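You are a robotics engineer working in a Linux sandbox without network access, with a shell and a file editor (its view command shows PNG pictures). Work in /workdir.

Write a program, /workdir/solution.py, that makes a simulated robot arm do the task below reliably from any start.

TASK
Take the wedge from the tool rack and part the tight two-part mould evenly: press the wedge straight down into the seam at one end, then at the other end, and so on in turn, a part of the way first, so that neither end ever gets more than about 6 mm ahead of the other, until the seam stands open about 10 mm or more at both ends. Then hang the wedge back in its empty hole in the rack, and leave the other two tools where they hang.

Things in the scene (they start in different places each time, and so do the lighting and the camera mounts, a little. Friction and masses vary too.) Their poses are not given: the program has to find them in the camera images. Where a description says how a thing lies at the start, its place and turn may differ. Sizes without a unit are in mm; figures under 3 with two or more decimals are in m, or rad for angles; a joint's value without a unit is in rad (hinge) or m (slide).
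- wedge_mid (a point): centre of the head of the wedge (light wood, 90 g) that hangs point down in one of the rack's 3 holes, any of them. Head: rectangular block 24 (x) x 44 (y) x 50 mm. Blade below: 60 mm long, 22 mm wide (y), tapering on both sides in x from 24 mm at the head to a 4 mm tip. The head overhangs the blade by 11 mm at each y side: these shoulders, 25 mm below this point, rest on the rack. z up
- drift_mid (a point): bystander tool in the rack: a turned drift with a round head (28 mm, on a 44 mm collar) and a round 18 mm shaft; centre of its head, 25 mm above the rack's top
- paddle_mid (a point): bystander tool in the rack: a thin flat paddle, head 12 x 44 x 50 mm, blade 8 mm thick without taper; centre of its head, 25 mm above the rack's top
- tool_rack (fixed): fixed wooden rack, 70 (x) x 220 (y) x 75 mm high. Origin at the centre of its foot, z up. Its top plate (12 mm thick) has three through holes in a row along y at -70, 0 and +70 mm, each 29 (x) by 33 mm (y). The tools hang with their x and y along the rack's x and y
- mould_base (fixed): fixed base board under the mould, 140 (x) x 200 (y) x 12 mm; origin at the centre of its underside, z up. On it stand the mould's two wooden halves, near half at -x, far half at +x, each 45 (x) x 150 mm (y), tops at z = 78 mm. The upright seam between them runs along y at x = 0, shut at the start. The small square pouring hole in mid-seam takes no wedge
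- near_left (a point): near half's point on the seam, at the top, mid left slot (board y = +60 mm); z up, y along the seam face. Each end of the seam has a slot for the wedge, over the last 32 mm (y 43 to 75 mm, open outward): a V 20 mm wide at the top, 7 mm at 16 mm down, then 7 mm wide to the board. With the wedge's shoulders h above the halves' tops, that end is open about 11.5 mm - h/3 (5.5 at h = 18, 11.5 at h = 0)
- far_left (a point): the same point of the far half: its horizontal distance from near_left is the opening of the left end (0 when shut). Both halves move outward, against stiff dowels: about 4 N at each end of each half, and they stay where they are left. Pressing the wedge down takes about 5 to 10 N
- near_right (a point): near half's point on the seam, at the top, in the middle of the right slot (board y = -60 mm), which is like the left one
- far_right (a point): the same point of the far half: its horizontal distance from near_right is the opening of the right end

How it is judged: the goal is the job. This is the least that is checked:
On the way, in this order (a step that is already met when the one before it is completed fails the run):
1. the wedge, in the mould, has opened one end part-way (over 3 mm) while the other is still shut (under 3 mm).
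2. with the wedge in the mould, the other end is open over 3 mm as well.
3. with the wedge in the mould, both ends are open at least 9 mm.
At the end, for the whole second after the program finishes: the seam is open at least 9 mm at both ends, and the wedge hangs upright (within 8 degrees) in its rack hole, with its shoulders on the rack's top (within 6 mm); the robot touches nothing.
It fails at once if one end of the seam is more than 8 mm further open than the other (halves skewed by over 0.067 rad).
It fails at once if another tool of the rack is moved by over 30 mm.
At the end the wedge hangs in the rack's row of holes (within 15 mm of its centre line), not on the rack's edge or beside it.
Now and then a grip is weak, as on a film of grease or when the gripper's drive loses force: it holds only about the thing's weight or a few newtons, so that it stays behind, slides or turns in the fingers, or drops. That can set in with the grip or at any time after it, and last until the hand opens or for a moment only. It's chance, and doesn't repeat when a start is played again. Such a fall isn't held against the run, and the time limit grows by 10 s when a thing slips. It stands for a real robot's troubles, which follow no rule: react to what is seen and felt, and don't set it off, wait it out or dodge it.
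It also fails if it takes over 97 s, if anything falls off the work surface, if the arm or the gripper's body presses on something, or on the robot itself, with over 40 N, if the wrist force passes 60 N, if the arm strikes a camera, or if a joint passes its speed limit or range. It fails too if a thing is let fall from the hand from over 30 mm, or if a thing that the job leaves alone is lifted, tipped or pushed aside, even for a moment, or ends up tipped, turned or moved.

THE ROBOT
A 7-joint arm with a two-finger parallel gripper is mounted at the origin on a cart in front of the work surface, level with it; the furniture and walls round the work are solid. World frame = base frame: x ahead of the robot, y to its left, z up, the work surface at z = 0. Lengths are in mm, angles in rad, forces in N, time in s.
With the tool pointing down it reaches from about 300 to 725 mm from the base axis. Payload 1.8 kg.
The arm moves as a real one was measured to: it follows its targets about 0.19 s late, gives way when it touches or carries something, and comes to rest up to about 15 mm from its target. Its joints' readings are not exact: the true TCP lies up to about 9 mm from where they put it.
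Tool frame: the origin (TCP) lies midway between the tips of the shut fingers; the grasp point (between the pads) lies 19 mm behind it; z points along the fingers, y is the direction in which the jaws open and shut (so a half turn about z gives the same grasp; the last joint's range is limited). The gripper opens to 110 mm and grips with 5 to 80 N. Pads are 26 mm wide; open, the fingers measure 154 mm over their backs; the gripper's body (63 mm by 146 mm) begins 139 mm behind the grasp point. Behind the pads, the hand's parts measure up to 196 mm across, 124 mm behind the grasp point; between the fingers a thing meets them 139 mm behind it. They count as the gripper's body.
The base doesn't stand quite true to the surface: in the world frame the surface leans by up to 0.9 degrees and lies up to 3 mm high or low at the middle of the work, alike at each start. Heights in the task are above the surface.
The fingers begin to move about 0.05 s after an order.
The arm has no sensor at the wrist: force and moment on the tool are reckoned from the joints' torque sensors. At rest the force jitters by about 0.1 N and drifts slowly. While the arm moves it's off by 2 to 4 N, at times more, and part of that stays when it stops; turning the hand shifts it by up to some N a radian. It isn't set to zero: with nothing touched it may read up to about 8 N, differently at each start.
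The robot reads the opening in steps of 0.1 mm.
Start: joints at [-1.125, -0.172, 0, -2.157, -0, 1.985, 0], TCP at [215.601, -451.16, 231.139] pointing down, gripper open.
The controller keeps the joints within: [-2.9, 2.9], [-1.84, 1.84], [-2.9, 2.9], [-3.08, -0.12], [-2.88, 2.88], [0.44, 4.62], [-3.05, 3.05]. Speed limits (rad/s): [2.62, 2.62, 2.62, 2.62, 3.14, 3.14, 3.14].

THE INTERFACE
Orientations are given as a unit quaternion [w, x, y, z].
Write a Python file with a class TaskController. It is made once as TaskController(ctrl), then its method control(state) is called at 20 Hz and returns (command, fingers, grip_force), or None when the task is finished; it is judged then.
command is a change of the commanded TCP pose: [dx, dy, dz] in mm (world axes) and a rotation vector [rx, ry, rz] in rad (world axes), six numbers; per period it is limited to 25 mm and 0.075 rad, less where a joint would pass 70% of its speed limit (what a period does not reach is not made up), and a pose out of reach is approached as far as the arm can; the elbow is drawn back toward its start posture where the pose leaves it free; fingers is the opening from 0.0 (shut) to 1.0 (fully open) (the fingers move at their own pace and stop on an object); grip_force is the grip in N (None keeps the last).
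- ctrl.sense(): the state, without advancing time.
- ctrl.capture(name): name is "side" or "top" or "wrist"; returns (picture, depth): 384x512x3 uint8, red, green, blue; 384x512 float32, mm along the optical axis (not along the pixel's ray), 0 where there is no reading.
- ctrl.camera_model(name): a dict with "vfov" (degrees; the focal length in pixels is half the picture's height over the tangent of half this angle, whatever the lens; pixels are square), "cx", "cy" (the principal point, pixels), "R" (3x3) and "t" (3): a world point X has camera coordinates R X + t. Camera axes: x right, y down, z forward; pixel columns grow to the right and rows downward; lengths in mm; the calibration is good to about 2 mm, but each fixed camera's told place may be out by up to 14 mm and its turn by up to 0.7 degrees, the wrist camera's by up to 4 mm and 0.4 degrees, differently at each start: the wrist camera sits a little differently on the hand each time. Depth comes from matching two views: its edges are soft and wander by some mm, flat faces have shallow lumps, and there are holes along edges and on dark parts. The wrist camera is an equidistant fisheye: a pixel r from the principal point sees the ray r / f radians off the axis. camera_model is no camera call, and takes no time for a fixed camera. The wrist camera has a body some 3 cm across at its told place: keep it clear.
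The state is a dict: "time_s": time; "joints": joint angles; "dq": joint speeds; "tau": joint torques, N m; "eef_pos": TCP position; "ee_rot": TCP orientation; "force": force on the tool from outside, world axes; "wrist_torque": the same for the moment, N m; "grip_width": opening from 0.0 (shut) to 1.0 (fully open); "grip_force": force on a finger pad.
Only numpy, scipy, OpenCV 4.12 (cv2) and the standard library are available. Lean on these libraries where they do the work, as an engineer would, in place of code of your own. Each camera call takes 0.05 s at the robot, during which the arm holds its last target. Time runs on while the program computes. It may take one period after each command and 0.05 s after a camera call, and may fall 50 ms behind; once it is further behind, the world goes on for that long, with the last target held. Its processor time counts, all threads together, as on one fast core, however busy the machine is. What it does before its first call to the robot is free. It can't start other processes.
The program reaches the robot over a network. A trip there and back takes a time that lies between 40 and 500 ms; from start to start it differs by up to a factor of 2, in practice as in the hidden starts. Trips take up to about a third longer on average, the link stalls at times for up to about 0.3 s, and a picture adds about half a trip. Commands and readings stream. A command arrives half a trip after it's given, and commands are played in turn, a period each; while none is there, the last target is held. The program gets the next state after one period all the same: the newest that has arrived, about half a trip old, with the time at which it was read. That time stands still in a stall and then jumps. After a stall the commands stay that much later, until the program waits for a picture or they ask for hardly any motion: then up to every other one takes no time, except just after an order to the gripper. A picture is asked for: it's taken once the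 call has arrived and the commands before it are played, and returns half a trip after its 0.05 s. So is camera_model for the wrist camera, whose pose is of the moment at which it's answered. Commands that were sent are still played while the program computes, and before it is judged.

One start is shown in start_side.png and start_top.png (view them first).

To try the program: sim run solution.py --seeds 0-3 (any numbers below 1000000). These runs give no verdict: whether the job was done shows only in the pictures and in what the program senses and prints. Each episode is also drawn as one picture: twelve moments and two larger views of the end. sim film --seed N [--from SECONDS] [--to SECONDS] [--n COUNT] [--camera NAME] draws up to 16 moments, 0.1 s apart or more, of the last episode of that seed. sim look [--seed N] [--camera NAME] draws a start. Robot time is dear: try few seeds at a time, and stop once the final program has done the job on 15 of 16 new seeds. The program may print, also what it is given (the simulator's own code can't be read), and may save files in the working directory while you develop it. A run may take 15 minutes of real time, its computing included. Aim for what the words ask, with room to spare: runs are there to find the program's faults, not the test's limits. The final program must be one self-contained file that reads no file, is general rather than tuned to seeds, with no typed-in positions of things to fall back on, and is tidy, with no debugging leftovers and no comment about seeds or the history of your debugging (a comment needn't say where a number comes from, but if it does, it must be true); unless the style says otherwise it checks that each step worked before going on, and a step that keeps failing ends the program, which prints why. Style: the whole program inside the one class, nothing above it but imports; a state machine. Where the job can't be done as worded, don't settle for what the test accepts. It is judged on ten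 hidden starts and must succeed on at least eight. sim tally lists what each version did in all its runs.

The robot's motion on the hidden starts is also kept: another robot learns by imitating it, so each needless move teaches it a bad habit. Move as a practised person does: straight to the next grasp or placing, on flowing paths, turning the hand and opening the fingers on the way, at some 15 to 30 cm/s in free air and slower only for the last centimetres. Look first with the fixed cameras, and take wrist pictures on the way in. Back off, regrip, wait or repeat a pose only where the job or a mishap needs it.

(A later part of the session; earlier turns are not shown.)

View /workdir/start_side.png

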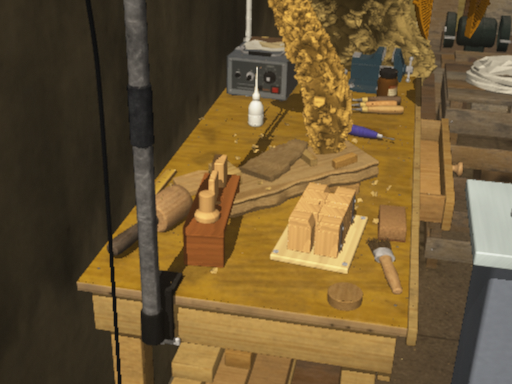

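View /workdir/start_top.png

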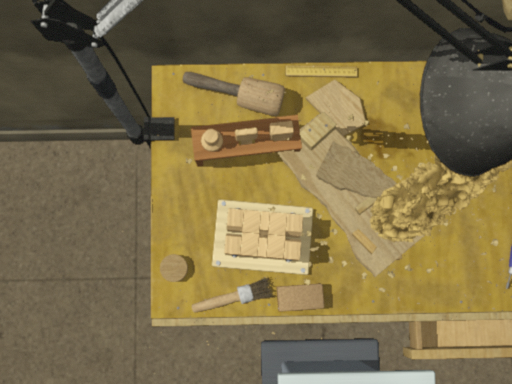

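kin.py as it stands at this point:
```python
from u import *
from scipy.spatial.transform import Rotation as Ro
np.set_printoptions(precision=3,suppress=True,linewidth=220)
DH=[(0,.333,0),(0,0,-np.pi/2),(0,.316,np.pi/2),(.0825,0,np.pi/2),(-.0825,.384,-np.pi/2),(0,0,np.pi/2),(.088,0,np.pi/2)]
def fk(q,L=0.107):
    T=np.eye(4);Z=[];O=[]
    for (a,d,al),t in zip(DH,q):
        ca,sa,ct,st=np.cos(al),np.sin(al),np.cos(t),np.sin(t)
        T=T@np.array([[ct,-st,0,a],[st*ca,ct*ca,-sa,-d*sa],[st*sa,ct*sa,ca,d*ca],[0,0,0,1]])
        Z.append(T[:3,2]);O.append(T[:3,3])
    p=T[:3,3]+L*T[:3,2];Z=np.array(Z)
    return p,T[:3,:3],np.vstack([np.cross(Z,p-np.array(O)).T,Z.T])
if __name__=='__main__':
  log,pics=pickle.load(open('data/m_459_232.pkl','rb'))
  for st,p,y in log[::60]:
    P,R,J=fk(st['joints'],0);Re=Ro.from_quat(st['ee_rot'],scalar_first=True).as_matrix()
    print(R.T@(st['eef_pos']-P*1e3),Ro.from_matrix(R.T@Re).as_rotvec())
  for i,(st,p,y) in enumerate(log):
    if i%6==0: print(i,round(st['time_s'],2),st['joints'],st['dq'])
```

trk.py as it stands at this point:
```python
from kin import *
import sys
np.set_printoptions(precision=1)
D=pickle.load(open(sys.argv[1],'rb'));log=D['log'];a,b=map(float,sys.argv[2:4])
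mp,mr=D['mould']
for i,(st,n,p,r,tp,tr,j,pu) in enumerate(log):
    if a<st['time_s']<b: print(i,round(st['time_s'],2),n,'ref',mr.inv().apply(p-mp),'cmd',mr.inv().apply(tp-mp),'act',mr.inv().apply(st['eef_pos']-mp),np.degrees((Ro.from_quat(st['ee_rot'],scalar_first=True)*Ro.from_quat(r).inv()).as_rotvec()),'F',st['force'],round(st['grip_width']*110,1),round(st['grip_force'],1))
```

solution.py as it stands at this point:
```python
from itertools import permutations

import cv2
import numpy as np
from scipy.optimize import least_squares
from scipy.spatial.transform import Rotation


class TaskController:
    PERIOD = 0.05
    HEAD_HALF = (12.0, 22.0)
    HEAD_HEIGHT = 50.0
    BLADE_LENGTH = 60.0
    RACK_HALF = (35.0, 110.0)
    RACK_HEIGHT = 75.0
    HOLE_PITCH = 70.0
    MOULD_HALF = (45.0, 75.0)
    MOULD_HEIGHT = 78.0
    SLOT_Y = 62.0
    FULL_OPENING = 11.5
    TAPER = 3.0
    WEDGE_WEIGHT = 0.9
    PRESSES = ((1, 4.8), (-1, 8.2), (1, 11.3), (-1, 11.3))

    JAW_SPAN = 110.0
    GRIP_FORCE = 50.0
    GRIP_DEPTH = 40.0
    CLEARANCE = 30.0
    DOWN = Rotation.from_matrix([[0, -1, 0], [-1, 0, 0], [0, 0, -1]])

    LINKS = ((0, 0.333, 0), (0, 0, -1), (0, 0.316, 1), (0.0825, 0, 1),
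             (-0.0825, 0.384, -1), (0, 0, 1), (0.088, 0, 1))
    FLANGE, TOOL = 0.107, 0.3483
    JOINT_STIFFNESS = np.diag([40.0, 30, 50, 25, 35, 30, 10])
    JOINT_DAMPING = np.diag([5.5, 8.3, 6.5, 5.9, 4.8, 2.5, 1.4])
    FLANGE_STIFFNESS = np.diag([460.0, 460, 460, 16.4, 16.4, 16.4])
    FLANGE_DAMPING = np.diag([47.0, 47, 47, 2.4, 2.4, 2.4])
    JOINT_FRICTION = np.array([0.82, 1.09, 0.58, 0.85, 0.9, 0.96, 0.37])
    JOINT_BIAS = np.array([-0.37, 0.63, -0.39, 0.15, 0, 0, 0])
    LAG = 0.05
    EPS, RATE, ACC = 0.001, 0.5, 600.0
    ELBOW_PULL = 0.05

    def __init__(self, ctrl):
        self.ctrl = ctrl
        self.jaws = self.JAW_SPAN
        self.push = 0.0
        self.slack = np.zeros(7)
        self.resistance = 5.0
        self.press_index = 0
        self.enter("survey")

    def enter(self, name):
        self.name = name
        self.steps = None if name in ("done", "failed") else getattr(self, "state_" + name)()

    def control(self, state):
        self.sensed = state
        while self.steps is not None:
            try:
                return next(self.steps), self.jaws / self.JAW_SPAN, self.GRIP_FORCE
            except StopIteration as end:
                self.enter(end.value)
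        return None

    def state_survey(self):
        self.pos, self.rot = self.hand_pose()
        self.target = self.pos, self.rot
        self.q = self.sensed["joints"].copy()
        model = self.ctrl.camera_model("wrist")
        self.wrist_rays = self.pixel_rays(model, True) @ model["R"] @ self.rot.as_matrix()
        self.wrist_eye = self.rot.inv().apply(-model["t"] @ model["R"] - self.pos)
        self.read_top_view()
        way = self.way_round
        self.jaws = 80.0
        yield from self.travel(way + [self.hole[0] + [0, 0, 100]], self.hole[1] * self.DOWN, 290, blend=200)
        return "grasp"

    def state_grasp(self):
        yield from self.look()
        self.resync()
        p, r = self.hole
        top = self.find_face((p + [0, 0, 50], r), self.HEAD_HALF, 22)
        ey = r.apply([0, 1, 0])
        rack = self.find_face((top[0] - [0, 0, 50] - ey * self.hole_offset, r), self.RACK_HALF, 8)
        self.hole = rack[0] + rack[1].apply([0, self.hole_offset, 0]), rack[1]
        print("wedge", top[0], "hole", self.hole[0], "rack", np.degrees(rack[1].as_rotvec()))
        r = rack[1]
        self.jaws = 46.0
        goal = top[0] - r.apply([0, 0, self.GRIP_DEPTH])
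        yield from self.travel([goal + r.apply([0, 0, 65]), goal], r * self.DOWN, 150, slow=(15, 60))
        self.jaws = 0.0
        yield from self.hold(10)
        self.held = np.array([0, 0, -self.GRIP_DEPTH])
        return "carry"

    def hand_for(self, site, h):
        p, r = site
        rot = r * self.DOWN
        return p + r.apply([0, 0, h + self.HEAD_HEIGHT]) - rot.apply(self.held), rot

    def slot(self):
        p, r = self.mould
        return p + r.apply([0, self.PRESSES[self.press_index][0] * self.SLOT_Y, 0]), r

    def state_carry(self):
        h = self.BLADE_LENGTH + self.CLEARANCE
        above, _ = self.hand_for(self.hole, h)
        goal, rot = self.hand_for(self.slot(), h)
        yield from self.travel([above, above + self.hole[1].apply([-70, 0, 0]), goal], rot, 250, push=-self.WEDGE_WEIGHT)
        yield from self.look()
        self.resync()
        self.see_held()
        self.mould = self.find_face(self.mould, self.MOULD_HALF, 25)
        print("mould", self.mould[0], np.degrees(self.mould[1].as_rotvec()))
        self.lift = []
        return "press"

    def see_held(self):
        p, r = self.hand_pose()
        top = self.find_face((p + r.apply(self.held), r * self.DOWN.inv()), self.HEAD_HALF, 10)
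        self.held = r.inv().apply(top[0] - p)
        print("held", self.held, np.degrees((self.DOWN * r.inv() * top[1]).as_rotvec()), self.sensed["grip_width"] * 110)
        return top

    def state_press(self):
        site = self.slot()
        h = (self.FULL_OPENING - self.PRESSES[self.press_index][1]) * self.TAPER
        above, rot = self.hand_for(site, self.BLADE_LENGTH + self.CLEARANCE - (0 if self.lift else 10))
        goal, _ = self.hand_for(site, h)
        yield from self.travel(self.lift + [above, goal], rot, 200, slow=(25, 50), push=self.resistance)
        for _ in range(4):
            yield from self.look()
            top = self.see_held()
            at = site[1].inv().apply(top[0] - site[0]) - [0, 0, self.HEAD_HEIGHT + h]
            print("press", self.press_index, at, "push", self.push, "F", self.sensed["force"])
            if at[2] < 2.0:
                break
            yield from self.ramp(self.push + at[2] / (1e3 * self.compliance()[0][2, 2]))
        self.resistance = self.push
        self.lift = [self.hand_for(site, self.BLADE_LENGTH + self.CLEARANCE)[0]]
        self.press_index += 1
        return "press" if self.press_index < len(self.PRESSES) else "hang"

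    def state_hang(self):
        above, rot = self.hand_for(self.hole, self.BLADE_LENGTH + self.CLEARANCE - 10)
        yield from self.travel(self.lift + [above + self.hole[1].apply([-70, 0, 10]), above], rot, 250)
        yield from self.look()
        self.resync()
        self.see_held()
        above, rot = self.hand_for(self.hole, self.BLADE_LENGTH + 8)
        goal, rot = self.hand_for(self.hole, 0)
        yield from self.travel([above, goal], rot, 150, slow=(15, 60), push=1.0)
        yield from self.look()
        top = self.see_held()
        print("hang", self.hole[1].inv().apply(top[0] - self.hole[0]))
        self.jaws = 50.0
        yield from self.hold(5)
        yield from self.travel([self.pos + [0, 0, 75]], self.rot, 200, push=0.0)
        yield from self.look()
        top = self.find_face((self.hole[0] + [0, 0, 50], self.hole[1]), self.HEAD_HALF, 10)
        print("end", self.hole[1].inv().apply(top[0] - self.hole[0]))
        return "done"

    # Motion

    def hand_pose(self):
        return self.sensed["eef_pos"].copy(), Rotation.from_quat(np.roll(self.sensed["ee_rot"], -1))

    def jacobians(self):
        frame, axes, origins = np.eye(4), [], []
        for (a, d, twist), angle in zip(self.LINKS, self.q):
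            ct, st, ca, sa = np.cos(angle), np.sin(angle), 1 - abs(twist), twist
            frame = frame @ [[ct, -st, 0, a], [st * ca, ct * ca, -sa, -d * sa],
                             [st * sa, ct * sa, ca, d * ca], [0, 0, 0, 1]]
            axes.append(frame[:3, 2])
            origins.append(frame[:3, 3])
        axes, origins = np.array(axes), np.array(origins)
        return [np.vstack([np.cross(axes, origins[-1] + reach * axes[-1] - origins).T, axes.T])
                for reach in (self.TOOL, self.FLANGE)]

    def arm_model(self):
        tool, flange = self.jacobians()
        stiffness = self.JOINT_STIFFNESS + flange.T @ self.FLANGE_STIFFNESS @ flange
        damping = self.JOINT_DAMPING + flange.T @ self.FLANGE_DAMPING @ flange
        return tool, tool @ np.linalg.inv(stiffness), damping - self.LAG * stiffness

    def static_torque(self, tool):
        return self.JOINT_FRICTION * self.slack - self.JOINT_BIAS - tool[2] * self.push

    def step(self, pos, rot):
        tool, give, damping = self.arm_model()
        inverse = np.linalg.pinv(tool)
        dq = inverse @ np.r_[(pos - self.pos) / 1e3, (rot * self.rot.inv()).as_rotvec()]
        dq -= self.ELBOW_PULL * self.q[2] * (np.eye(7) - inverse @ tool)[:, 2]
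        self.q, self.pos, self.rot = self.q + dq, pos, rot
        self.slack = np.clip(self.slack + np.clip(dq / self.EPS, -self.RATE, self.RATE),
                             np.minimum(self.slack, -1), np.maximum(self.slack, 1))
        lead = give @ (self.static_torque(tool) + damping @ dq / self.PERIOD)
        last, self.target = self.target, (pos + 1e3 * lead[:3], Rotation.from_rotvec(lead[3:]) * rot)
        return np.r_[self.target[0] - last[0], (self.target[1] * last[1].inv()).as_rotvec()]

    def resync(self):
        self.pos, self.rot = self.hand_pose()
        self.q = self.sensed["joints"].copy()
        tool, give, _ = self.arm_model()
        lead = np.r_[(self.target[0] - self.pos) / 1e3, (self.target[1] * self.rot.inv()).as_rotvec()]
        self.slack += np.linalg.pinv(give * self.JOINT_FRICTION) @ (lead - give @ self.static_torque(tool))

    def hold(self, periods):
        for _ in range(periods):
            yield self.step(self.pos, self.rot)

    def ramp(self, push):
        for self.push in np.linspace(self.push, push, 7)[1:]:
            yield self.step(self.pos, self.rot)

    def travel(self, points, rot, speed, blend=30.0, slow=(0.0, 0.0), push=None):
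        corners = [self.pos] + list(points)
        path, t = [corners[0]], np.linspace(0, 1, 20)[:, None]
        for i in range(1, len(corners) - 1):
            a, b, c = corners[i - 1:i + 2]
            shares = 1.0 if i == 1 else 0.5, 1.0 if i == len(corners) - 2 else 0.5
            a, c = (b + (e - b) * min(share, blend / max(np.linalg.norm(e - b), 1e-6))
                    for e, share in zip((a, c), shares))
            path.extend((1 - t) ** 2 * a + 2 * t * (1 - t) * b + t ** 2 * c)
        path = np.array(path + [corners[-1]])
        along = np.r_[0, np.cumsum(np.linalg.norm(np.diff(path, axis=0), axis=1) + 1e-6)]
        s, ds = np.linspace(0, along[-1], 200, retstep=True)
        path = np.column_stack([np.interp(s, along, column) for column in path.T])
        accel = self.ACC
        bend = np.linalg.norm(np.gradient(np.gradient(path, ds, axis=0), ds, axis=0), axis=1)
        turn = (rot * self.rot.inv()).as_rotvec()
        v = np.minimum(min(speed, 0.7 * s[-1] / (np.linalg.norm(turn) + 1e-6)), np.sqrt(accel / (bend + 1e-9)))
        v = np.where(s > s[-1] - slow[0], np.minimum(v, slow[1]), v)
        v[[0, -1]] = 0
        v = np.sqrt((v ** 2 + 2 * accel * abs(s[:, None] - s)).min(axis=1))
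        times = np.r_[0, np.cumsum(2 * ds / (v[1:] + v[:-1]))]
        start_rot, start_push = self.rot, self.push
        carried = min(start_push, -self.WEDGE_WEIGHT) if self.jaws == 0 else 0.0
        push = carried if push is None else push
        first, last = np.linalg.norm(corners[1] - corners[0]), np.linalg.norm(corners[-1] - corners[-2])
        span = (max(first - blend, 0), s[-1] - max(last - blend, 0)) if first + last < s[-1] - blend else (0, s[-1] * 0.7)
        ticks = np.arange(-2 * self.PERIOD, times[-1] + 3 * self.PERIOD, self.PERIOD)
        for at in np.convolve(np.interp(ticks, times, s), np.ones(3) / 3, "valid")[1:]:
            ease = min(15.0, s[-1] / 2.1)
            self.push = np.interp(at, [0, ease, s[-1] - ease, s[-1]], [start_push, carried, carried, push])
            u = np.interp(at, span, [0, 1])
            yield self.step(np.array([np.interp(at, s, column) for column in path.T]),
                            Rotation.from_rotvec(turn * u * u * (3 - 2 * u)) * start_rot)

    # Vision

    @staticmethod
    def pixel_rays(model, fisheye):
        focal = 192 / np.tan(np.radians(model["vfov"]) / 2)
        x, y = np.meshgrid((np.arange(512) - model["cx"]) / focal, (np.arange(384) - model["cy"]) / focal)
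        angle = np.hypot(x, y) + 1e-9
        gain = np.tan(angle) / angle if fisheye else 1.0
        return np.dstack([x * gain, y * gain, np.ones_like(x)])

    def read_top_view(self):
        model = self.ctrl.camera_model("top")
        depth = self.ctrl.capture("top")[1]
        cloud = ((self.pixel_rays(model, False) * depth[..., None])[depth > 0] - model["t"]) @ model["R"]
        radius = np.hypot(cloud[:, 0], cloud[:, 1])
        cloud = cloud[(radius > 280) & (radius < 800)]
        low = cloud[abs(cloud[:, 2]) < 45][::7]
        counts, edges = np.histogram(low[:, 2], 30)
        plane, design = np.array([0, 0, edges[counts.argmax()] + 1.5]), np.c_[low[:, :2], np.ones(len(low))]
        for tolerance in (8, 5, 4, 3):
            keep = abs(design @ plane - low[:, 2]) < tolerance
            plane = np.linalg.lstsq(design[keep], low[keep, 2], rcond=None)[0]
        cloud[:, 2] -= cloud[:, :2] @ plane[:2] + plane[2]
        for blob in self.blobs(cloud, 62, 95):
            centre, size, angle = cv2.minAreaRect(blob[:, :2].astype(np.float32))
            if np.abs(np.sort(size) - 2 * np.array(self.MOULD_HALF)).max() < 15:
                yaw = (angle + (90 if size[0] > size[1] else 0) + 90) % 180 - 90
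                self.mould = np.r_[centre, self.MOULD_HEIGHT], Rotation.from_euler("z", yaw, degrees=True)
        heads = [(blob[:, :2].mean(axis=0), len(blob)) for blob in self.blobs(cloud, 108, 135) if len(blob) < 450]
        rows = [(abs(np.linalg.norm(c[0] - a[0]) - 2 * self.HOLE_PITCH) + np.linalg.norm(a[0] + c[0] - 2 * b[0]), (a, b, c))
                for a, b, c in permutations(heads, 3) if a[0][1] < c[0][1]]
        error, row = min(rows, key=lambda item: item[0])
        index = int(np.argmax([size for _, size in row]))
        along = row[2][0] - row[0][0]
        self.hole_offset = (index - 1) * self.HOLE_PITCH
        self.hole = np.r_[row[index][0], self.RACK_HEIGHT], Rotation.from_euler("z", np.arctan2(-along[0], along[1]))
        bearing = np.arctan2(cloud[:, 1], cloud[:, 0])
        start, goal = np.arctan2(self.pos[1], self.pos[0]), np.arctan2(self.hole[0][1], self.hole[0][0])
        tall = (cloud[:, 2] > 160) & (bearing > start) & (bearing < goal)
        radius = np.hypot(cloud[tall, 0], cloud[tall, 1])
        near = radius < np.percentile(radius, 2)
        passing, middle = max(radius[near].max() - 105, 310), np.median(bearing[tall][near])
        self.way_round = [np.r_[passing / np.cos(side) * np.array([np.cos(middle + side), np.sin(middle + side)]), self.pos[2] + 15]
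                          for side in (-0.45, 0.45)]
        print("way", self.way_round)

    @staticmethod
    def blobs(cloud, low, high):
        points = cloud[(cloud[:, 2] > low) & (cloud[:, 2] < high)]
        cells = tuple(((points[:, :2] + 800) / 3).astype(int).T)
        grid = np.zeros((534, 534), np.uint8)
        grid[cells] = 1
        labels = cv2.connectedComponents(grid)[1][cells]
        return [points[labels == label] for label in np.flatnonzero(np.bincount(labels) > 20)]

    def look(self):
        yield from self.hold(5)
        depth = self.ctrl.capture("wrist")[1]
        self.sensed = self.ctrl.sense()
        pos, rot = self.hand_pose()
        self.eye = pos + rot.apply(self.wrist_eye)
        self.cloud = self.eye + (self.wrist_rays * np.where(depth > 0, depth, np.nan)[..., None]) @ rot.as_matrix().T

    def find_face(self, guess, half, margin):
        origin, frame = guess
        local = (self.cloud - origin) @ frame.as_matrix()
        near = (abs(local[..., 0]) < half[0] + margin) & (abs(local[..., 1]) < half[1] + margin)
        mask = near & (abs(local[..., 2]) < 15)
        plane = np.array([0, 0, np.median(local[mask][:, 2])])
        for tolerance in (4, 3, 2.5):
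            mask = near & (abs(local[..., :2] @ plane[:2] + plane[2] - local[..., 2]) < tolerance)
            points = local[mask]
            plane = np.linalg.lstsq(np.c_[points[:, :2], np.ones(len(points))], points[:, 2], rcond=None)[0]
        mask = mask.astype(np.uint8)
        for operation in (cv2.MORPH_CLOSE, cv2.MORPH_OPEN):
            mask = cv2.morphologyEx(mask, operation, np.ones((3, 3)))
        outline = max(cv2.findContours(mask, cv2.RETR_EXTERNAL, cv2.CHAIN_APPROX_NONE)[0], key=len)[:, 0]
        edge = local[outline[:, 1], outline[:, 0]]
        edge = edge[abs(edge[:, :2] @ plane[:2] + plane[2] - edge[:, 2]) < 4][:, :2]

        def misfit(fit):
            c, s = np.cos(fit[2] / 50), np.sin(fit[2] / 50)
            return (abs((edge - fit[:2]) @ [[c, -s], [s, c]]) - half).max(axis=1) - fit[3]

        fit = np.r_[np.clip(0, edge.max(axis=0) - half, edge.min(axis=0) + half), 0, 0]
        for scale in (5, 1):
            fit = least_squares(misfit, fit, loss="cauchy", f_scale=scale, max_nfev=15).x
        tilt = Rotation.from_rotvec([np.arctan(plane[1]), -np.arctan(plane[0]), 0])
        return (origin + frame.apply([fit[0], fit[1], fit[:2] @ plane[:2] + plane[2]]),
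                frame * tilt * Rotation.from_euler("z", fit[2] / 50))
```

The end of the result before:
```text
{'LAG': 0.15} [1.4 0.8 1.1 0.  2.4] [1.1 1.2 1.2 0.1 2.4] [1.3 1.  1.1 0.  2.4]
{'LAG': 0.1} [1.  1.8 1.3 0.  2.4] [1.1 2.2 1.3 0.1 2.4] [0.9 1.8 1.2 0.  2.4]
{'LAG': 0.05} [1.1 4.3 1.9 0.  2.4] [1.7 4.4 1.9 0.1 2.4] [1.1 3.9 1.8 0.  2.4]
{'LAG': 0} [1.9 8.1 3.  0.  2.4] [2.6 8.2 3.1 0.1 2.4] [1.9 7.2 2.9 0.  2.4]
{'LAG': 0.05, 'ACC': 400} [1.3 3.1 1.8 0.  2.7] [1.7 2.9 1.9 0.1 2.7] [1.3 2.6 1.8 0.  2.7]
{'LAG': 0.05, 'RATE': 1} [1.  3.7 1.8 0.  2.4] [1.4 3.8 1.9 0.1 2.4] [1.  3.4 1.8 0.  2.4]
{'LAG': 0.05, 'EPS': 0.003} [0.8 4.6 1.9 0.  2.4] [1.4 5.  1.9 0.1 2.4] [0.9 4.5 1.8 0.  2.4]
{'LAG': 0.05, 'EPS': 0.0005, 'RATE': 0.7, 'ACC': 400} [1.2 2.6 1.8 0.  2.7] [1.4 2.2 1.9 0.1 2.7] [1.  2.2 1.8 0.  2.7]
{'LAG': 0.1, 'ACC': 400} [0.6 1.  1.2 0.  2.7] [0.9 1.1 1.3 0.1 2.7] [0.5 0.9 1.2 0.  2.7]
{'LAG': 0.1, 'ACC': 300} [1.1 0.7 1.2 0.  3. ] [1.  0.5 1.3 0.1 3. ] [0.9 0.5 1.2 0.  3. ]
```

```bash
cd /workdir; python - <<'E'
s=open('solution.py').read()
s=s.replace("LAG = 0.05","LAG = 0.12").replace("0.5, 600.0","0.5, 500.0").replace("self.resistance = 5.0","self.resistance = 3.0")
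s=s.replace("""            yield from self.ramp(self.push + at[2] / (1e3 * self.compliance()[0][2, 2]))""","""            if at[2] > 25:
                return "failed"
            tool, give, _ = self.arm_model()
            yield from self.ramp(min(16, self.push + at[2] / (1e3 * give[2] @ tool[2])))""")
open('solution.py','w').write(s)
E
./go 0-2
```

```text
seed 0: ran (33.28 s)
  peaks (forces smoothed over 0.04 s; joint_speed as a share of its limit): {'wrist_N': 5.6, 'joint_speed': 0.49}
  printed:
    log 24250341
    [0.0] survey
    way [array([ 298.4, -209.2,  247. ]), array([349.3, 103.7, 247. ])]
    [4.8] grasp
        err [-0.1  0.8 -0.2] [-0.  -0.2  0.1] slack [ 1.  -1.  -1.  -0.7  1.   1.  -1. ]
    wedge [640.  239.3 133.1] hole [641.3 239.3  83.5] rack [-0.5 -1.7  5.1]
    [7.7] carry
        err [-0.5 -0.4 -0.4] [-0.  -0.1 -0.2] slack [ 1.  -1.  -1.  -1.   1.   1.   0.6]
    held [ -2.7   0.5 -38.7] [ 0.8  0.1 -0.5] 21.844705882352937
    mould [462.6 228.1  83. ] [  0.2  -1.6 -13.8]
    [10.8] press
        err [-0.8  0.7 -0.9] [ 0.   0.1 -0.1] slack [ 1.1  0.9 -1.  -1.   0.5  1.  -0.1]
    held [ -2.6   0.4 -38.7] [ 0.8 -0.  -0.8] 21.844705882352937
    press 0 [-0.7  0.4 -0.9] push 3.0 F [ 5.8  1.4 -0.6]
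    [13.1] press
        err [-0.2  0.4 -1.5] [0.  0.1 0.1] slack [-1.  1.  1. -1.  1.  1. -1.]
    held [ -2.8   0.6 -38.7] [ 0.7  0.4 -1. ] 21.844705882352937
    press 1 [-0.5  0.5 -1.4] push 2.999999999999993 F [ 4.4  0.7 -0.2]
    [16.6] press
        err [ 0.   0.3 -1. ] [ 0.  -0.  -0.1] slack [ 1.   1.  -1.  -1.  -0.1  1.   0.3]
    held [ -2.6   0.4 -38.7] [ 0.9 -0.  -2. ] 21.844705882352937
    press 2 [ 0.2  0.1 -1. ] push 2.999999999999993 F [ 5.1  1.  -0.3]
    [20.1] press
        err [ 0.2  0.7 -1. ] [0.  0.1 0.1] slack [-1.  1.  1. -1.  1.  1. -1.]
    held [ -2.8   0.5 -38.7] [ 0.9 -0.1 -0.3] 21.844705882352937
    press 3 [-0.1  0.9 -0.9] push 2.999999999999993 F [ 5. -0. -1.]
    [24.0] hang
        err [ 1.1 -1.5 -1.2] [-0.1 -0.  -0. ] slack [-1.   1.   1.   1.   0.  -1.  -0.5]
    held [ -2.6   0.5 -38.6] [ 0.7  0.1 -2. ] 21.844705882352937
        err [-0.7 -0.7 -3.2] [-0.2  0.1  0.1] slack [-1.   1.   1.4 -1.  -1.   1.   1. ]
    held [ -2.8   0.7 -38.7] [ 0.6 -0.1 -0.6] 21.844705882352937
    hang [-0.9 -0.3 46.9]
        err [-0.7 -0.7  3.8] [-0.1 -0.1  0. ] slack [-1.  -1.   1.4  1.  -1.  -1.  -0.7]
    end [ 0.  -2.2 47.1]
    [31.8] done
seed 1: ran (33.11 s, 0.07 s of it while the program computed)
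  peaks (forces smoothed over 0.04 s; joint_speed as a share of its limit): {'wrist_N': 5.34, 'joint_speed': 0.49}
  printed:
    log 24250411
    [0.0] survey
    way [array([ 289.9, -193.7,  247. ]), array([331.9, 106.7, 247. ])]
    [4.8] grasp
        err [-0.5  0.1 -0.7] [-0.1 -0.2  0.1] slack [ 1. -1. -1. -1.  1.  1. -1.]
    wedge [623.6 301.9 131.4] hole [625.4 301.8  81.5] rack [-0.4 -1.6  9.3]
    [7.8] carry
        err [-0.2 -0.7 -1. ] [-0.  -0.  -0.2] slack [ 1.  -1.  -1.  -1.   1.   1.  -0.2]
    held [ -1.7  -3.  -39.9] [ 0.7  0.6 -0.2] 21.844705882352937
    mould [465.5 280.6  81.8] [  0.3  -1.4 -11.2]
    [10.9] press
        err [-1.  -0.1 -2.4] [-0.   0.2  0. ] slack [ 1.   0.9 -1.  -1.   1.   1.  -1. ]
    held [ -1.3  -3.4 -39.9] [ 0.7  0.  -0.5] 21.844705882352937
    press 0 [-0.5 -0.7 -2.5] push 3.0 F [-1.9 -3.8  2.1]
    [13.3] press
        err [-0.8  0.8 -2.9] [0.  0.2 0.1] slack [-1.  1.  1. -1.  1.  1. -1.]
    held [ -1.8  -3.  -39.9] [0.8 0.3 0.2] 21.844705882352937
    press 1 [-1.3  1.1 -2.9] push 2.999999999999993 F [-2.9 -3.4  2.1]
    [16.8] press
        err [-0.5 -0.2 -1.6] [-0.   0.  -0.1] slack [ 1.   1.  -1.  -1.   0.4  1.  -0. ]
    held [ -1.6  -3.5 -39.9] [ 0.5  0.2 -1.7] 21.844705882352937
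    press 2 [-0.  -0.5 -1.6] push 2.999999999999978 F [-3.8 -4.5  3.8]
    [20.4] press
        err [-0.5 -0.1 -2.1] [-0.   0.2  0. ] slack [-1.  1.  1. -1.  1.  1. -1.]
    held [ -1.7  -3.2 -39.9] [ 0.6 -0.4 -0.4] 21.844705882352937
    press 3 [-0.7 -0.1 -2.1] push 2.999999999999978 F [-2.3 -3.6  3.6]
    [24.0] hang
        err [ 1.8 -2.  -1.9] [-0.2 -0.  -0. ] slack [-1.   1.   0.7  1.   0.3 -1.  -0.7]
    held [ -1.6  -3.1 -39.8] [ 0.6 -0.4 -1. ] 21.844705882352937
        err [-0.9 -0.5 -2. ] [-0.   0.2  0. ] slack [-1.   1.   1.3 -1.  -0.5  1.   1. ]
    held [ -1.9  -3.1 -39.9] [ 0.6 -0.2  0.5] 21.844705882352937
    hang [-0.9 -0.  48.1]
        err [-0.8 -0.5  3.8] [ 0.1 -0.1  0.1] slack [-1.  -1.   1.3  1.  -1.  -1.  -0.9]
    end [-0.4 -1.5 48.1]
    [31.5] done
seed 2: ran (33.08 s)
  peaks (forces smoothed over 0.04 s; joint_speed as a share of its limit): {'wrist_N': 5.67, 'joint_speed': 0.51}
  printed:
    log 24250571
    [0.0] survey
    way [array([ 303.9, -212.7,  247. ]), array([355.6, 105.8, 247. ])]
    [4.7] grasp
        err [-1.2  0.4 -0.2] [-0.1 -0.   0.1] slack [ 1. -1. -1. -1.  1.  1. -1.]
    wedge [643.8 299.1 129.8] hole [644.9 298.9  79.9] rack [ -0.2  -1.4 -10.8]
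    [7.6] carry
        err [-1.3 -1.  -0.1] [ 0.  -0.1  0. ] slack [ 1.  -0.9 -1.3 -1.  -1.   1.   0.8]
    held [ -2.6  -0.3 -35.8] [-0.5  0.2 -3.8] 21.637647058823525
    mould [422.  183.2  78.6] [  0.   -1.1 -11.4]
    [10.7] press
        err [ 0.1  0.5 -2.2] [-0.   0.1 -0. ] slack [ 1.   1.  -1.2 -1.  -1.   1.   1. ]
    held [ -2.5  -0.6 -35.8] [-0.3  0.5 -5.4] 21.637647058823525
    press 0 [ 0.3  0.4 -2.2] push 3.0 F [-1.  -2.5 -0.8]
    [12.9] press
        err [-0.   0.8 -2.8] [0.  0.2 0.1] slack [-1.  1.  1. -1.  1.  1. -1.]
    held [ -2.5  -0.6 -35.9] [-0.3  0.5 -5.3] 21.637647058823525
    press 1 [-0.2  0.9 -2.7] push 2.999999999999993 F [-1.3 -1.2  0.5]
    [16.2] press
        err [ 0.3  0.7 -1.6] [-0. -0. -0.] slack [ 1.  1. -1. -1. -1.  1.  1.]
    held [ -2.5  -0.8 -35.8] [-0.6  0.7 -6.1] 21.637647058823525
    press 2 [ 0.4  0.8 -1.6] push 2.999999999999978 F [-2.9 -1.7  2.4]
    [19.9] press
        err [ 0.2  1.  -1.8] [0.  0.1 0.1] slack [-1.  1.  1. -1.  1.  1. -1.]
    held [ -2.4  -0.5 -35.9] [-0.4  0.3 -6. ] 21.637647058823525
    press 3 [-0.2  0.9 -1.8] push 2.999999999999978 F [-2.3 -2.   1.9]
    [23.6] hang
        err [ 0.2 -0.4 -1.7] [-0.   0.   0.1] slack [ 1.  1. -1.  1.  1. -1. -1.]
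    held [ -2.5  -0.4 -35.7] [-0.4  0.5 -5.2] 21.637647058823525
        err [-1.3 -0.2 -1.7] [0.  0.2 0.1] slack [ 1.2  1.  -1.  -1.   1.1  1.  -1. ]
    held [ -2.4  -0.3 -35.8] [-0.1  0.3 -4.6] 21.637647058823525
    hang [-1.2 -0.6 48.4]
        err [-1.3 -0.2  2.6] [ 0. -0.  0.] slack [ 1.2 -1.  -1.   1.   1.1 -1.  -1. ]
    end [-1.1 -2.5 48. ]
    [31.5] done
seed 0 drawn, picture: /workdir/pics/film_19_0.png
seed 1 drawn, picture: /workdir/pics/film_19_1.png
seed 2 drawn, picture: /workdir/pics/film_19_2.png
3 run
```

```bash
cd /workdir; python -c "
from kin import *
ims=[]
for f in ('24250341','24250571'):
  D=pickle.load(open(f'data/r{f}.pkl','rb'));P=D['pics'];print(len(P))
  for i in (2,3,5,7):
    n,(im,d),st=P[i]
    ims.append(np.vstack([im[40:340,100:500,::-1],col(d,150,330)[40:340,100:500]]))
cv2.imwrite('a.png',np.vstack([np.hstack(ims[:4]),np.hstack(ims[4:])]))
"; python trk.py data/r24250341.pkl 6.5 13.5 | cut -c1-200 | awk 'NR%2==0'
```

View /workdir/a.png

View /workdir/pics/film_19_2.png

```text
10
10
91 6.68 grasp ref [171.1  53.5  24.3] cmd [170.8  56.6  21.9] act [168.1  57.3  87. ] [ 0.4  1.6 -0.5] F [ 4.1  2.6 -5.8] 80.0 0.0
93 6.81 grasp ref [171.1  53.4  17.2] cmd [169.7  58.   14.8] act [168.1  57.3  86.9] [ 0.4  1.6 -0.5] F [ 3.8  2.7 -5.8] 56.1 0.0
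95 6.85 grasp ref [171.1  53.4  11.2] cmd [169.8  58.    8.8] act [168.   57.3  86.6] [ 0.4  1.6 -0.5] F [ 3.9  2.8 -5.8] 50.2 0.0
97 6.93 grasp ref [171.1  53.3   6.5] cmd [169.9  58.    4. ] act [167.9  57.3  85.5] [ 0.4  1.6 -0.4] F [ 3.8  3.1 -4.4] 46.7 0.0
99 7.11 grasp ref [171.1  53.3   5.1] cmd [169.5  57.4   3.5] act [169.   55.7  76. ] [ 0.2  1.2 -0.3] F [ 2.8  3.1 -2.8] 46.0 0.0
101 7.2 grasp ref [171.1  53.3   5.1] cmd [168.   55.6   5.9] act [170.3  54.3  65.5] [ 0.1  0.7 -0.2] F [ 4.6  4.  -3.8] 46.0 0.0
103 7.3 grasp ref [171.1  53.3   5.1] cmd [167.   54.5   7.6] act [171.   52.7  51.1] [-0.1  0.2 -0.1] F [ 3.9 -0.  -4.3] 46.0 0.0
105 7.36 grasp ref [171.1  53.3   5.1] cmd [167.   54.5   7.6] act [170.9  52.2  42.3] [-0.2  0.  -0.1] F [ 3.1  1.8 -4.1] 46.0 0.0
107 7.46 grasp ref [171.1  53.3   5.1] cmd [167.   54.6   7.6] act [170.3  52.6  28.2] [-0.2 -0.   0. ] F [ 4.1  1.4 -5.2] 46.0 0.0
109 7.58 grasp ref [171.1  53.3   5.1] cmd [167.   54.6   7.6] act [169.9  53.2  15.8] [-0.   0.1  0.1] F [ 4.1  2.9 -4.7] 46.0 0.0
111 7.69 carry ref [171.1  53.3   5.4] cmd [166.1  53.9   8.3] act [170.1  53.2   8.7] [-0.   0.1  0.1] F [ 4.6  3.  -4.5] 46.0 0.0
113 7.81 carry ref [171.1  53.4   8.1] cmd [165.   52.8  12.8] act [170.7  53.2   5.4] [0.  0.1 0.1] F [ 4.7  2.9 -4.9] 46.0 0.0
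115 7.91 carry ref [171.1  53.4  15.5] cmd [164.9  52.7  22.1] act [170.9  53.3   4.1] [0.  0.1 0.1] F [ 4.8  2.6 -4. ] 34.5 0.0
117 7.97 carry ref [171.   53.6  28. ] cmd [165.1  53.2  34.8] act [170.9  53.4   3.9] [0.  0.  0.1] F [ 3.4  1.9 -2.3] 21.8 50.0
119 8.07 carry ref [170.8  53.7  45.3] cmd [165.3  53.8  51.8] act [170.8  53.4   3.9] [0.  0.1 0.1] F [ 4.3  2.4 -4.3] 21.8 50.0
121 8.18 carry ref [170.7  53.9  63.5] cmd [165.4  54.3  69.9] act [170.8  53.4   3.9] [0.  0.1 0.1] F [ 4.3  2.3 -3.9] 21.8 50.0
123 8.28 carry ref [169.   53.5  77.8] cmd [162.1  53.   84.6] act [170.8  53.4   3.9] [-0.   0.   0.7] F [ 4.3  2.4 -4.1] 21.8 50.0
125 8.38 carry ref [163.7  51.8  87.6] cmd [152.   47.8  93.9] act [170.8  53.4   3.9] [-0.1 -0.1  2.1] F [ 4.3  2.4 -4.2] 21.8 50.0
127 8.49 carry ref [154.8  48.8  93.4] cmd [138.9  41.6  99.2] act [170.6  53.4   3.9] [-0.2 -0.3  4.2] F [ 4.5  2.4 -4.8] 21.8 50.0
129 8.57 carry ref [141.5  44.3  95.4] cmd [126.9  38.  101. ] act [170.7  53.4   4.3] [-0.3 -0.6  7.4] F [ 4.3  2.6 -5.1] 21.8 50.0
131 8.62 carry ref [123.8  38.7  95.4] cmd [111.3  33.8 100.7] act [170.7  53.4   5.5] [-0.4 -1.  11.9] F [ 3.9  1.8 -6.6] 21.8 50.0
133 8.81 carry ref [103.5  36.2  95.3] cmd [ 92.4  31.6 100.5] act [170.8  53.3  19.8] [-0.6 -1.2 16.2] F [ 3.6  2.3 -7.7] 21.8 50.0
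135 8.91 carry ref [83.  38.6 95.2] cmd [ 73.5  34.9 100.1] act [171.2  53.6  35.6] [-0.7 -1.5 18.8] F [ 4.1  1.4 -6.9] 21.8 50.0
137 9.01 carry ref [61.3 45.3 95.1] cmd [52.3 41.9 99.9] act [171.4  53.9  54.9] [-0.7 -1.6 18.9] F [ 2.6  1.2 -6.1] 21.8 50.0
139 9.07 carry ref [39.8 52.2 94.9] cmd [31.2 50.  99.6] act [170.7  53.8  67.5] [-0.7 -1.7 18.7] F [ 4.   1.2 -5.6] 21.8 50.0
141 9.18 carry ref [22.5 57.8 94.8] cmd [15.  57.2 99. ] act [167.   52.3  83. ] [-0.6 -1.7 17.6] F [ 4.9  2.5 -4.4] 21.8 50.0
143 9.31 carry ref [10.  61.8 94.8] cmd [ 3.3 62.7 98.5] act [157.6  49.8  95.5] [-0.5 -1.7 14.8] F [ 5.8  1.5 -4.9] 21.8 50.0
145 9.4 carry ref [ 2.3 64.3 94.7] cmd [-3.7 66.3 98.1] act [145.3  45.8  98.3] [-0.4 -1.3 11.9] F [ 4.8  0.9 -5.7] 21.8 50.0
147 9.45 carry ref [-0.8 65.3 94.7] cmd [-5.8 68.  97.7] act [137.5  43.5  98.5] [-0.3 -1.1 10. ] F [ 5.6  1.2 -5.1] 21.8 50.0
149 9.58 carry ref [-1.2 65.4 94.7] cmd [-5.9 68.4 97.6] act [113.7  38.5  97.2] [-0.1 -0.5  4.6] F [ 5.   0.3 -4.6] 21.8 50.0
151 9.69 carry ref [-1.2 65.4 94.7] cmd [-5.8 68.4 97.6] act [92.2 38.  96.1] [-0.1 -0.2  1.7] F [ 6.5 -1.3 -6.3] 21.8 50.0
153 9.79 carry ref [-1.2 65.4 94.7] cmd [-5.8 68.4 97.6] act [71.3 42.1 95.7] [-0.  -0.1  0.7] F [ 5.8 -0.4 -5.7] 21.8 50.0
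155 9.9 press ref [-1.5 64.7 94.1] cmd [-6.3 67.6 97.1] act [47.4 50.  95.5] [0.  0.  0.4] F [ 5.3 -0.1 -4.4] 21.8 50.0
157 10.9 press ref [-0.9 63.  92.2] cmd [-6.2 65.3 95.4] act [-1.8 65.1 94.3] [0. 0. 0.] F [ 5.5  1.2 -4.8] 21.8 50.0
159 11.0 press ref [-0.1 60.8 85.2] cmd [-1.8 61.1 86.2] act [-1.9 65.2 94.3] [ 0.   0.2 -0. ] F [ 5.7  1.1 -5.5] 21.8 50.0
161 11.06 press ref [ 0.4 59.6 73.7] cmd [ 2.3 57.8 72.5] act [-1.9 65.2 94.3] [ 0.   0.7 -0.1] F [ 5.6  0.8 -5.4] 21.8 50.0
163 11.12 press ref [ 0.5 59.3 62.4] cmd [ 3.  58.4 61. ] act [-1.9 65.2 94.3] [ 0.   1.3 -0.2] F [ 5.4  0.9 -5.4] 21.8 50.0
165 11.28 press ref [ 0.5 59.3 55.4] cmd [ 3.7 59.7 53.7] act [-1.9 65.2 94.3] [ 0.   1.5 -0.3] F [ 5.3  0.8 -5.6] 21.8 50.0
167 11.41 press ref [ 0.5 59.3 50.4] cmd [ 3.9 60.1 48.5] act [-1.8 65.1 94.2] [ 0.   1.5 -0.3] F [ 5.2  0.8 -5.5] 21.8 50.0
169 11.51 press ref [ 0.5 59.3 45.4] cmd [ 3.8 60.1 43. ] act [-1.8 65.  93.8] [ 0.   1.5 -0.3] F [ 5.2  1.2 -5.6] 21.8 50.0
171 11.61 press ref [ 0.5 59.3 40.4] cmd [ 2.9 59.4 35.8] act [-1.4 64.1 91.9] [ 0.1  1.5 -0.3] F [ 4.9  1.7 -4.2] 21.8 50.0
173 11.68 press ref [ 0.5 59.3 35.4] cmd [ 2.1 58.7 28.6] act [-0.9 63.  88.7] [ 0.1  1.4 -0.3] F [ 5.8  1.1 -3.9] 21.8 50.0
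175 11.78 press ref [ 0.5 59.3 32. ] cmd [ 1.5 58.3 23.8] act [ 0.6 60.6 80.9] [ 0.1  0.9 -0.3] F [ 6.5  0.8 -4.6] 21.8 50.0
177 11.86 press ref [ 0.5 59.3 31.4] cmd [ 0.5 59.1 23. ] act [ 1.5 59.2 73. ] [-0.   0.5 -0.2] F [ 5.6  0.6 -5.3] 21.8 50.0
179 11.96 press ref [ 0.5 59.3 31.4] cmd [-0.8 60.2 23.1] act [ 1.3 58.3 61.9] [-0.1  0.2 -0.1] F [ 6.4  0.8 -5.9] 21.8 50.0
181 12.07 press ref [ 0.5 59.3 31.4] cmd [-2.  61.3 23.2] act [ 0.  58.3 52.4] [-0.1  0.2 -0.1] F [ 5.4  0.1 -6.1] 21.8 50.0
183 12.14 press ref [ 0.5 59.3 31.7] cmd [-4.9 60.6 25.7] act [-0.8 58.6 48.3] [-0.2  0.2 -0. ] F [ 5.2  0.5 -4.9] 21.8 50.0
185 13.14 press ref [ 0.5 59.3 34.4] cmd [-7.7 58.7 34.3] act [-0.4 59.8 30.5] [ 0.   0.1 -0.1] F [ 5.9  1.4 -0.5] 21.8 50.0
187 13.25 press ref [ 0.5 59.3 41.9] cmd [-7.2 58.8 47.6] act [-0.4 59.8 30.6] [ 0.   0.1 -0.1] F [ 5.8  1.4 -0.5] 21.8 50.0
189 13.35 press ref [ 0.5 59.3 54.4] cmd [-6.4 59.7 62.2] act [-0.4 59.8 30.6] [ 0.   0.1 -0.1] F [ 5.7  1.4 -0.5] 21.8 50.0
191 13.46 press ref [ 0.4 59.3 70.3] cmd [-6.4 60.  78. ] act [-0.4 59.8 30.6] [ 0.   0.1 -0.1] F [ 5.7  1.4 -0.6] 21.8 50.0
```

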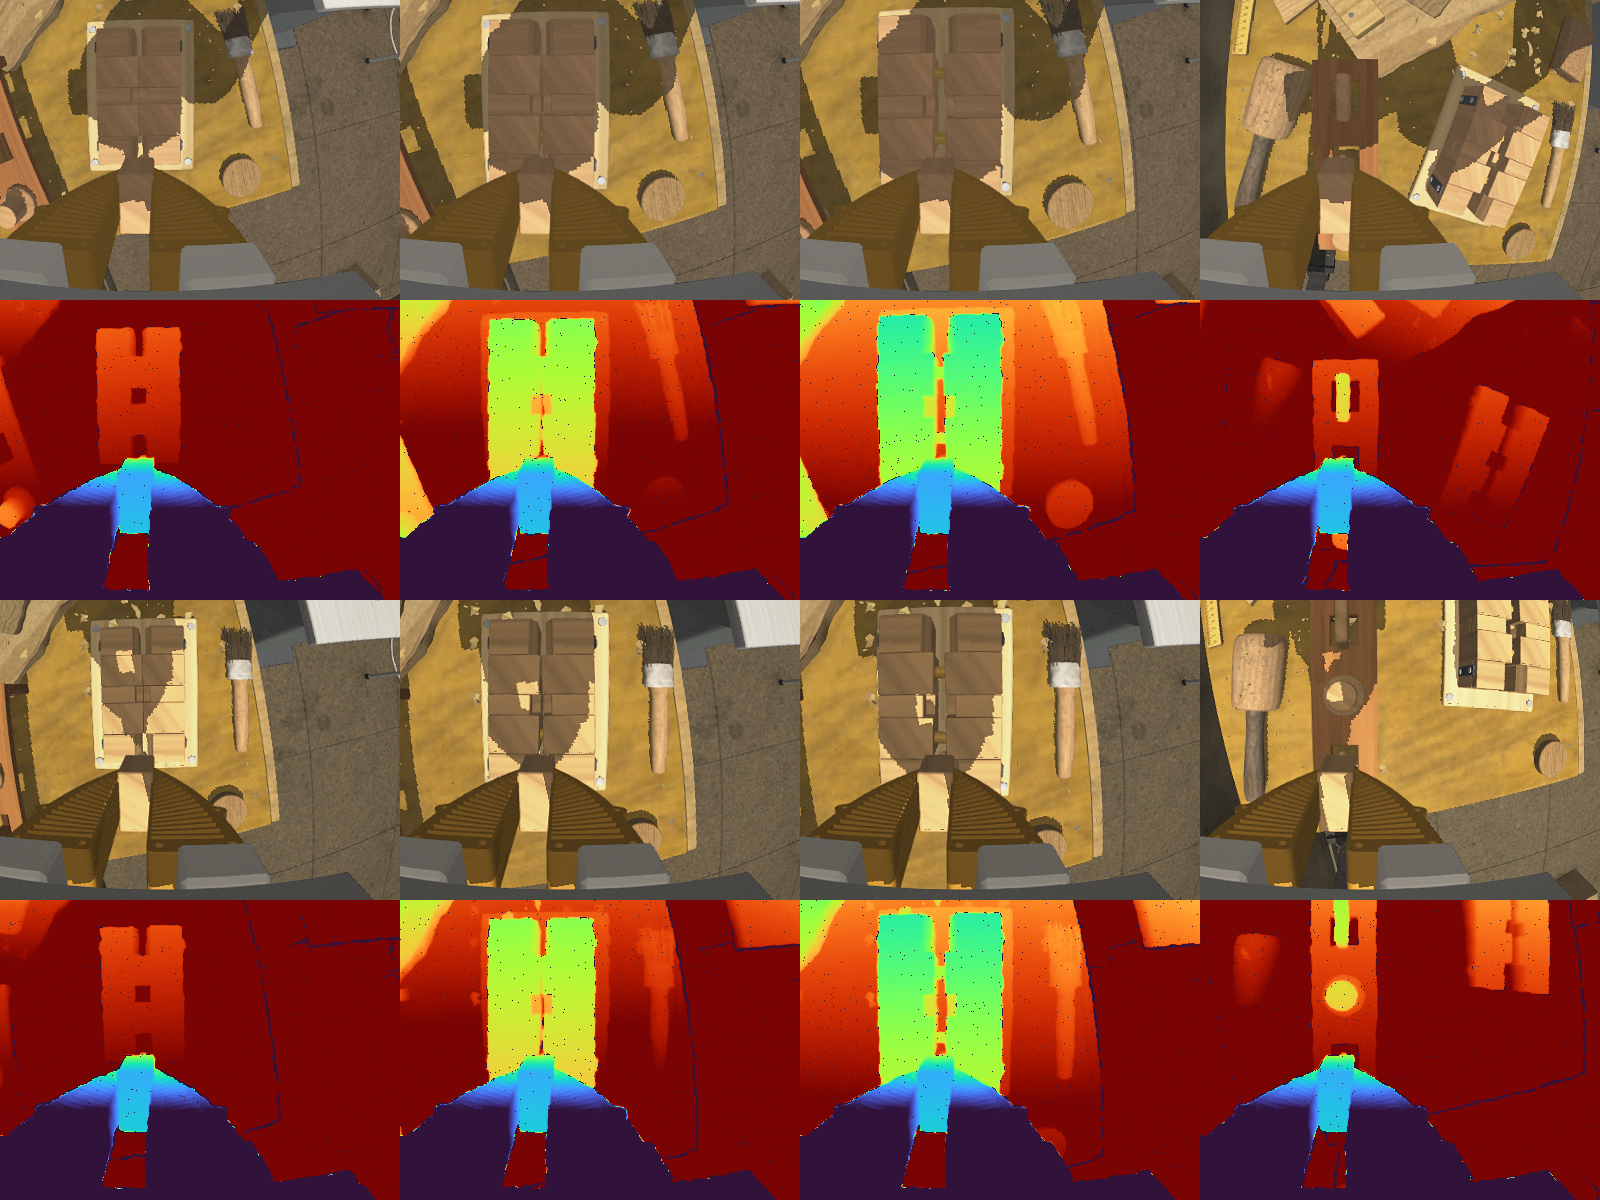

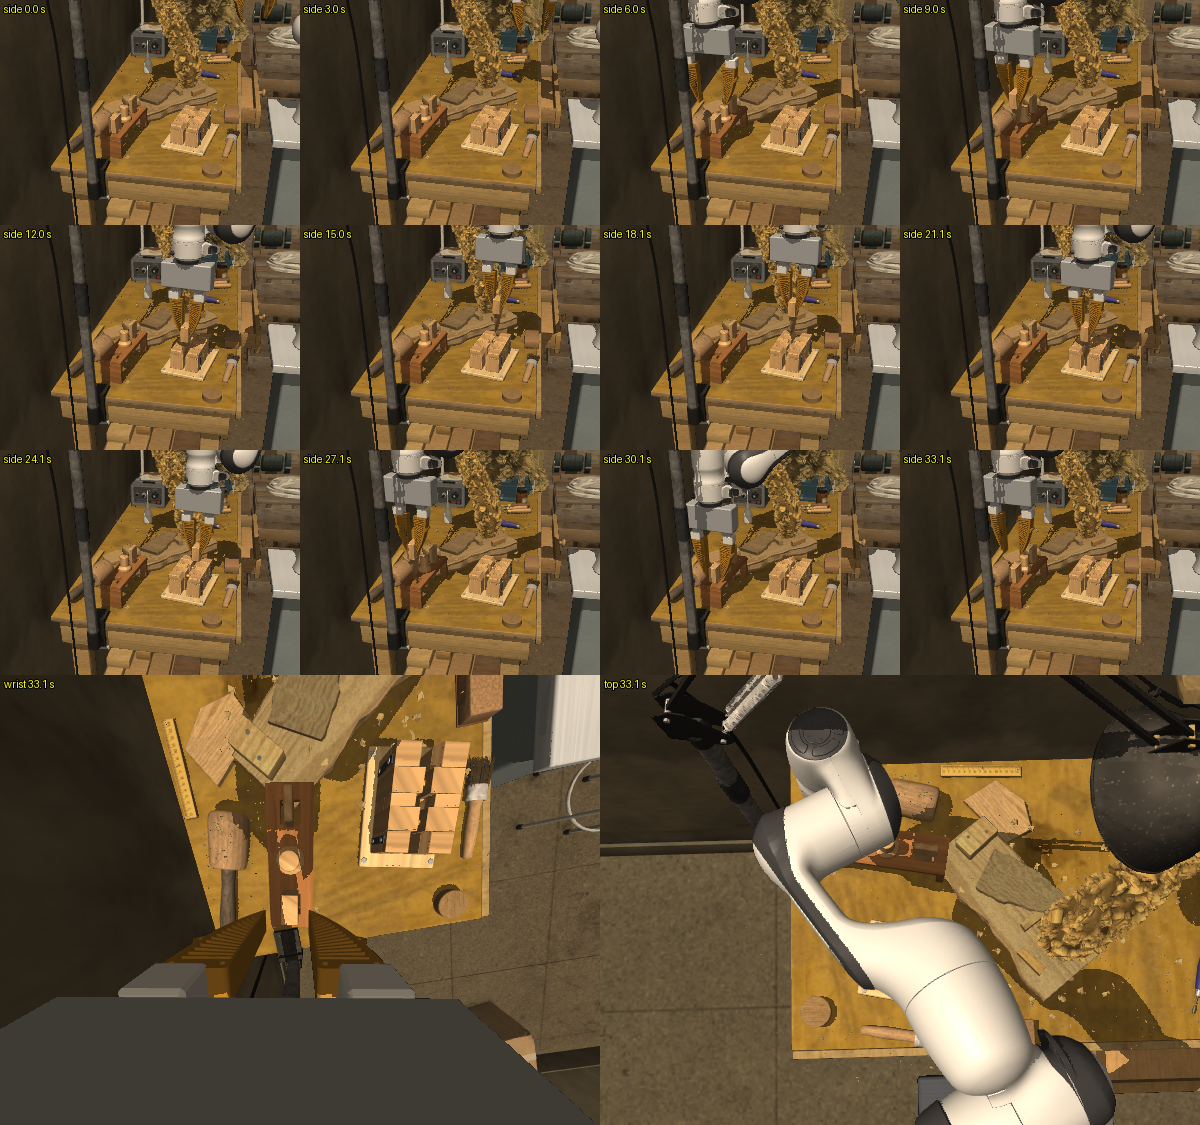

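```bash
cd /workdir; cat > gap.py <<'E'
from kin import *
import sys,solution
np.set_printoptions(precision=1)
def world(D,i):
    n,(im,d),st=D['pics'][i];r=Ro.from_quat(st['ee_rot'],scalar_first=True)
    return st['eef_pos']+r.apply(D['eye'])+(D['rays']*np.where(d>0,d,np.nan)[...,None])@r.as_matrix().T
def widths(D,i):
    p,r=D['mould'];L=((world(D,i)-p)@r.as_matrix()).reshape(-1,3)
    L=L[(abs(L[:,0])<65)&(abs(L[:,1])<68)&(abs(L[:,2])<10)];L=L[abs(L[:,2]-np.median(L[:,2]))<3.5]
    ys=np.arange(-66,50,4);E=[]
    for y in ys:
        x=L[abs(L[:,1]-y)<2,0]
        if len(x)>50:E.append((y,*np.percentile(x,[1,99])))
    E=np.array(E);out=[]
    for k in (1,2):
        m=np.ones(len(E),bool)
        for _ in range(3): c=np.polyfit(E[m,0],E[m,k],1);m=abs(np.polyval(c,E[:,0])-E[:,k])<2.5
        out.append(np.polyval(c,[60,-60]))
    return np.array(out)
if __name__=='__main__':
  for f in sys.argv[1:]:
    D=pickle.load(open(f,'rb'));p,r=D['mould'];res=[]
    for i,(n,_,st) in enumerate(D['pics']):
        if n!='wrist':continue
        l=r.inv().apply(st['eef_pos']-p)
        if abs(l[0])<20 and l[1]>30:
            w=widths(D,i)
            if not res: w0=w
            res.append(f"h={l[2]-10:.0f} LR={(w[1]-w[0])-(w0[1]-w0[0])}")
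    print(f,*res)
E
python gap.py data/r24250*.pkl
python -c "
from kin import *
np.set_printoptions(precision=0)
for f in sorted(glob.glob('data/p*')):
    d=pickle.load(open(f,'rb'));W=cloud(d['top'][1],d['top_m']).reshape(-1,3);W=W[np.isfinite(W[:,0])]
    B=W[(W[:,1]>200)&(W[:,0]<730)&(W[:,0]>500)]
    print(f,*[ (lambda b:(b[np.argsort(b[:,1])[len(b)//20]] if len(b) else None))(B[abs(B[:,2]-z)<8]) for z in (400,540,580,620,660,700)])
"
```

```text
data/r24250341.pkl h=84 LR=[0. 0.] h=21 LR=[4.3 0.3] h=1 LR=[9.8 8.1]
data/r24250411.pkl h=18 LR=[0. 0.] h=-1 LR=[6.9 8.2]
data/r24250571.pkl h=89 LR=[0. 0.] h=22 LR=[5.3 0.7] h=3 LR=[10.9  9.1]
data/p0_99682.pkl [666. 430. 392.] [651. 405. 545.] [656. 395. 585.] [641. 369. 624.] [643. 340. 666.] [644. 320. 693.]
data/p1_99869.pkl [674. 438. 399.] [663. 409. 544.] [681. 397. 585.] [660. 372. 620.] [660. 345. 660.] None
data/p2_99917.pkl [656. 453. 395.] [646. 426. 541.] [635. 409. 582.] [631. 382. 620.] [628. 359. 658.] None
data/p3_191.pkl [669. 440. 392.] [665. 412. 540.] [678. 404. 577.] [674. 379. 628.] [662. 350. 656.] [652. 336. 692.]
data/p4_6033.pkl [666. 435. 400.] [670. 411. 544.] [645. 387. 581.] [641. 366. 627.] [641. 337. 656.] [640. 318. 693.]
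data/p5_6685.pkl [660. 440. 404.] [667. 415. 534.] [638. 389. 588.] [675. 363. 613.] [638. 336. 659.] [635. 317. 703.]
data/p6_7010.pkl [662. 437. 407.] [646. 410. 546.] [645. 399. 584.] [641. 371. 627.] [641. 350. 665.] None
data/p7_7375.pkl [702. 438. 392.] [645. 414. 540.] [664. 403. 578.] [642. 370. 625.] [636. 351. 667.] None
```

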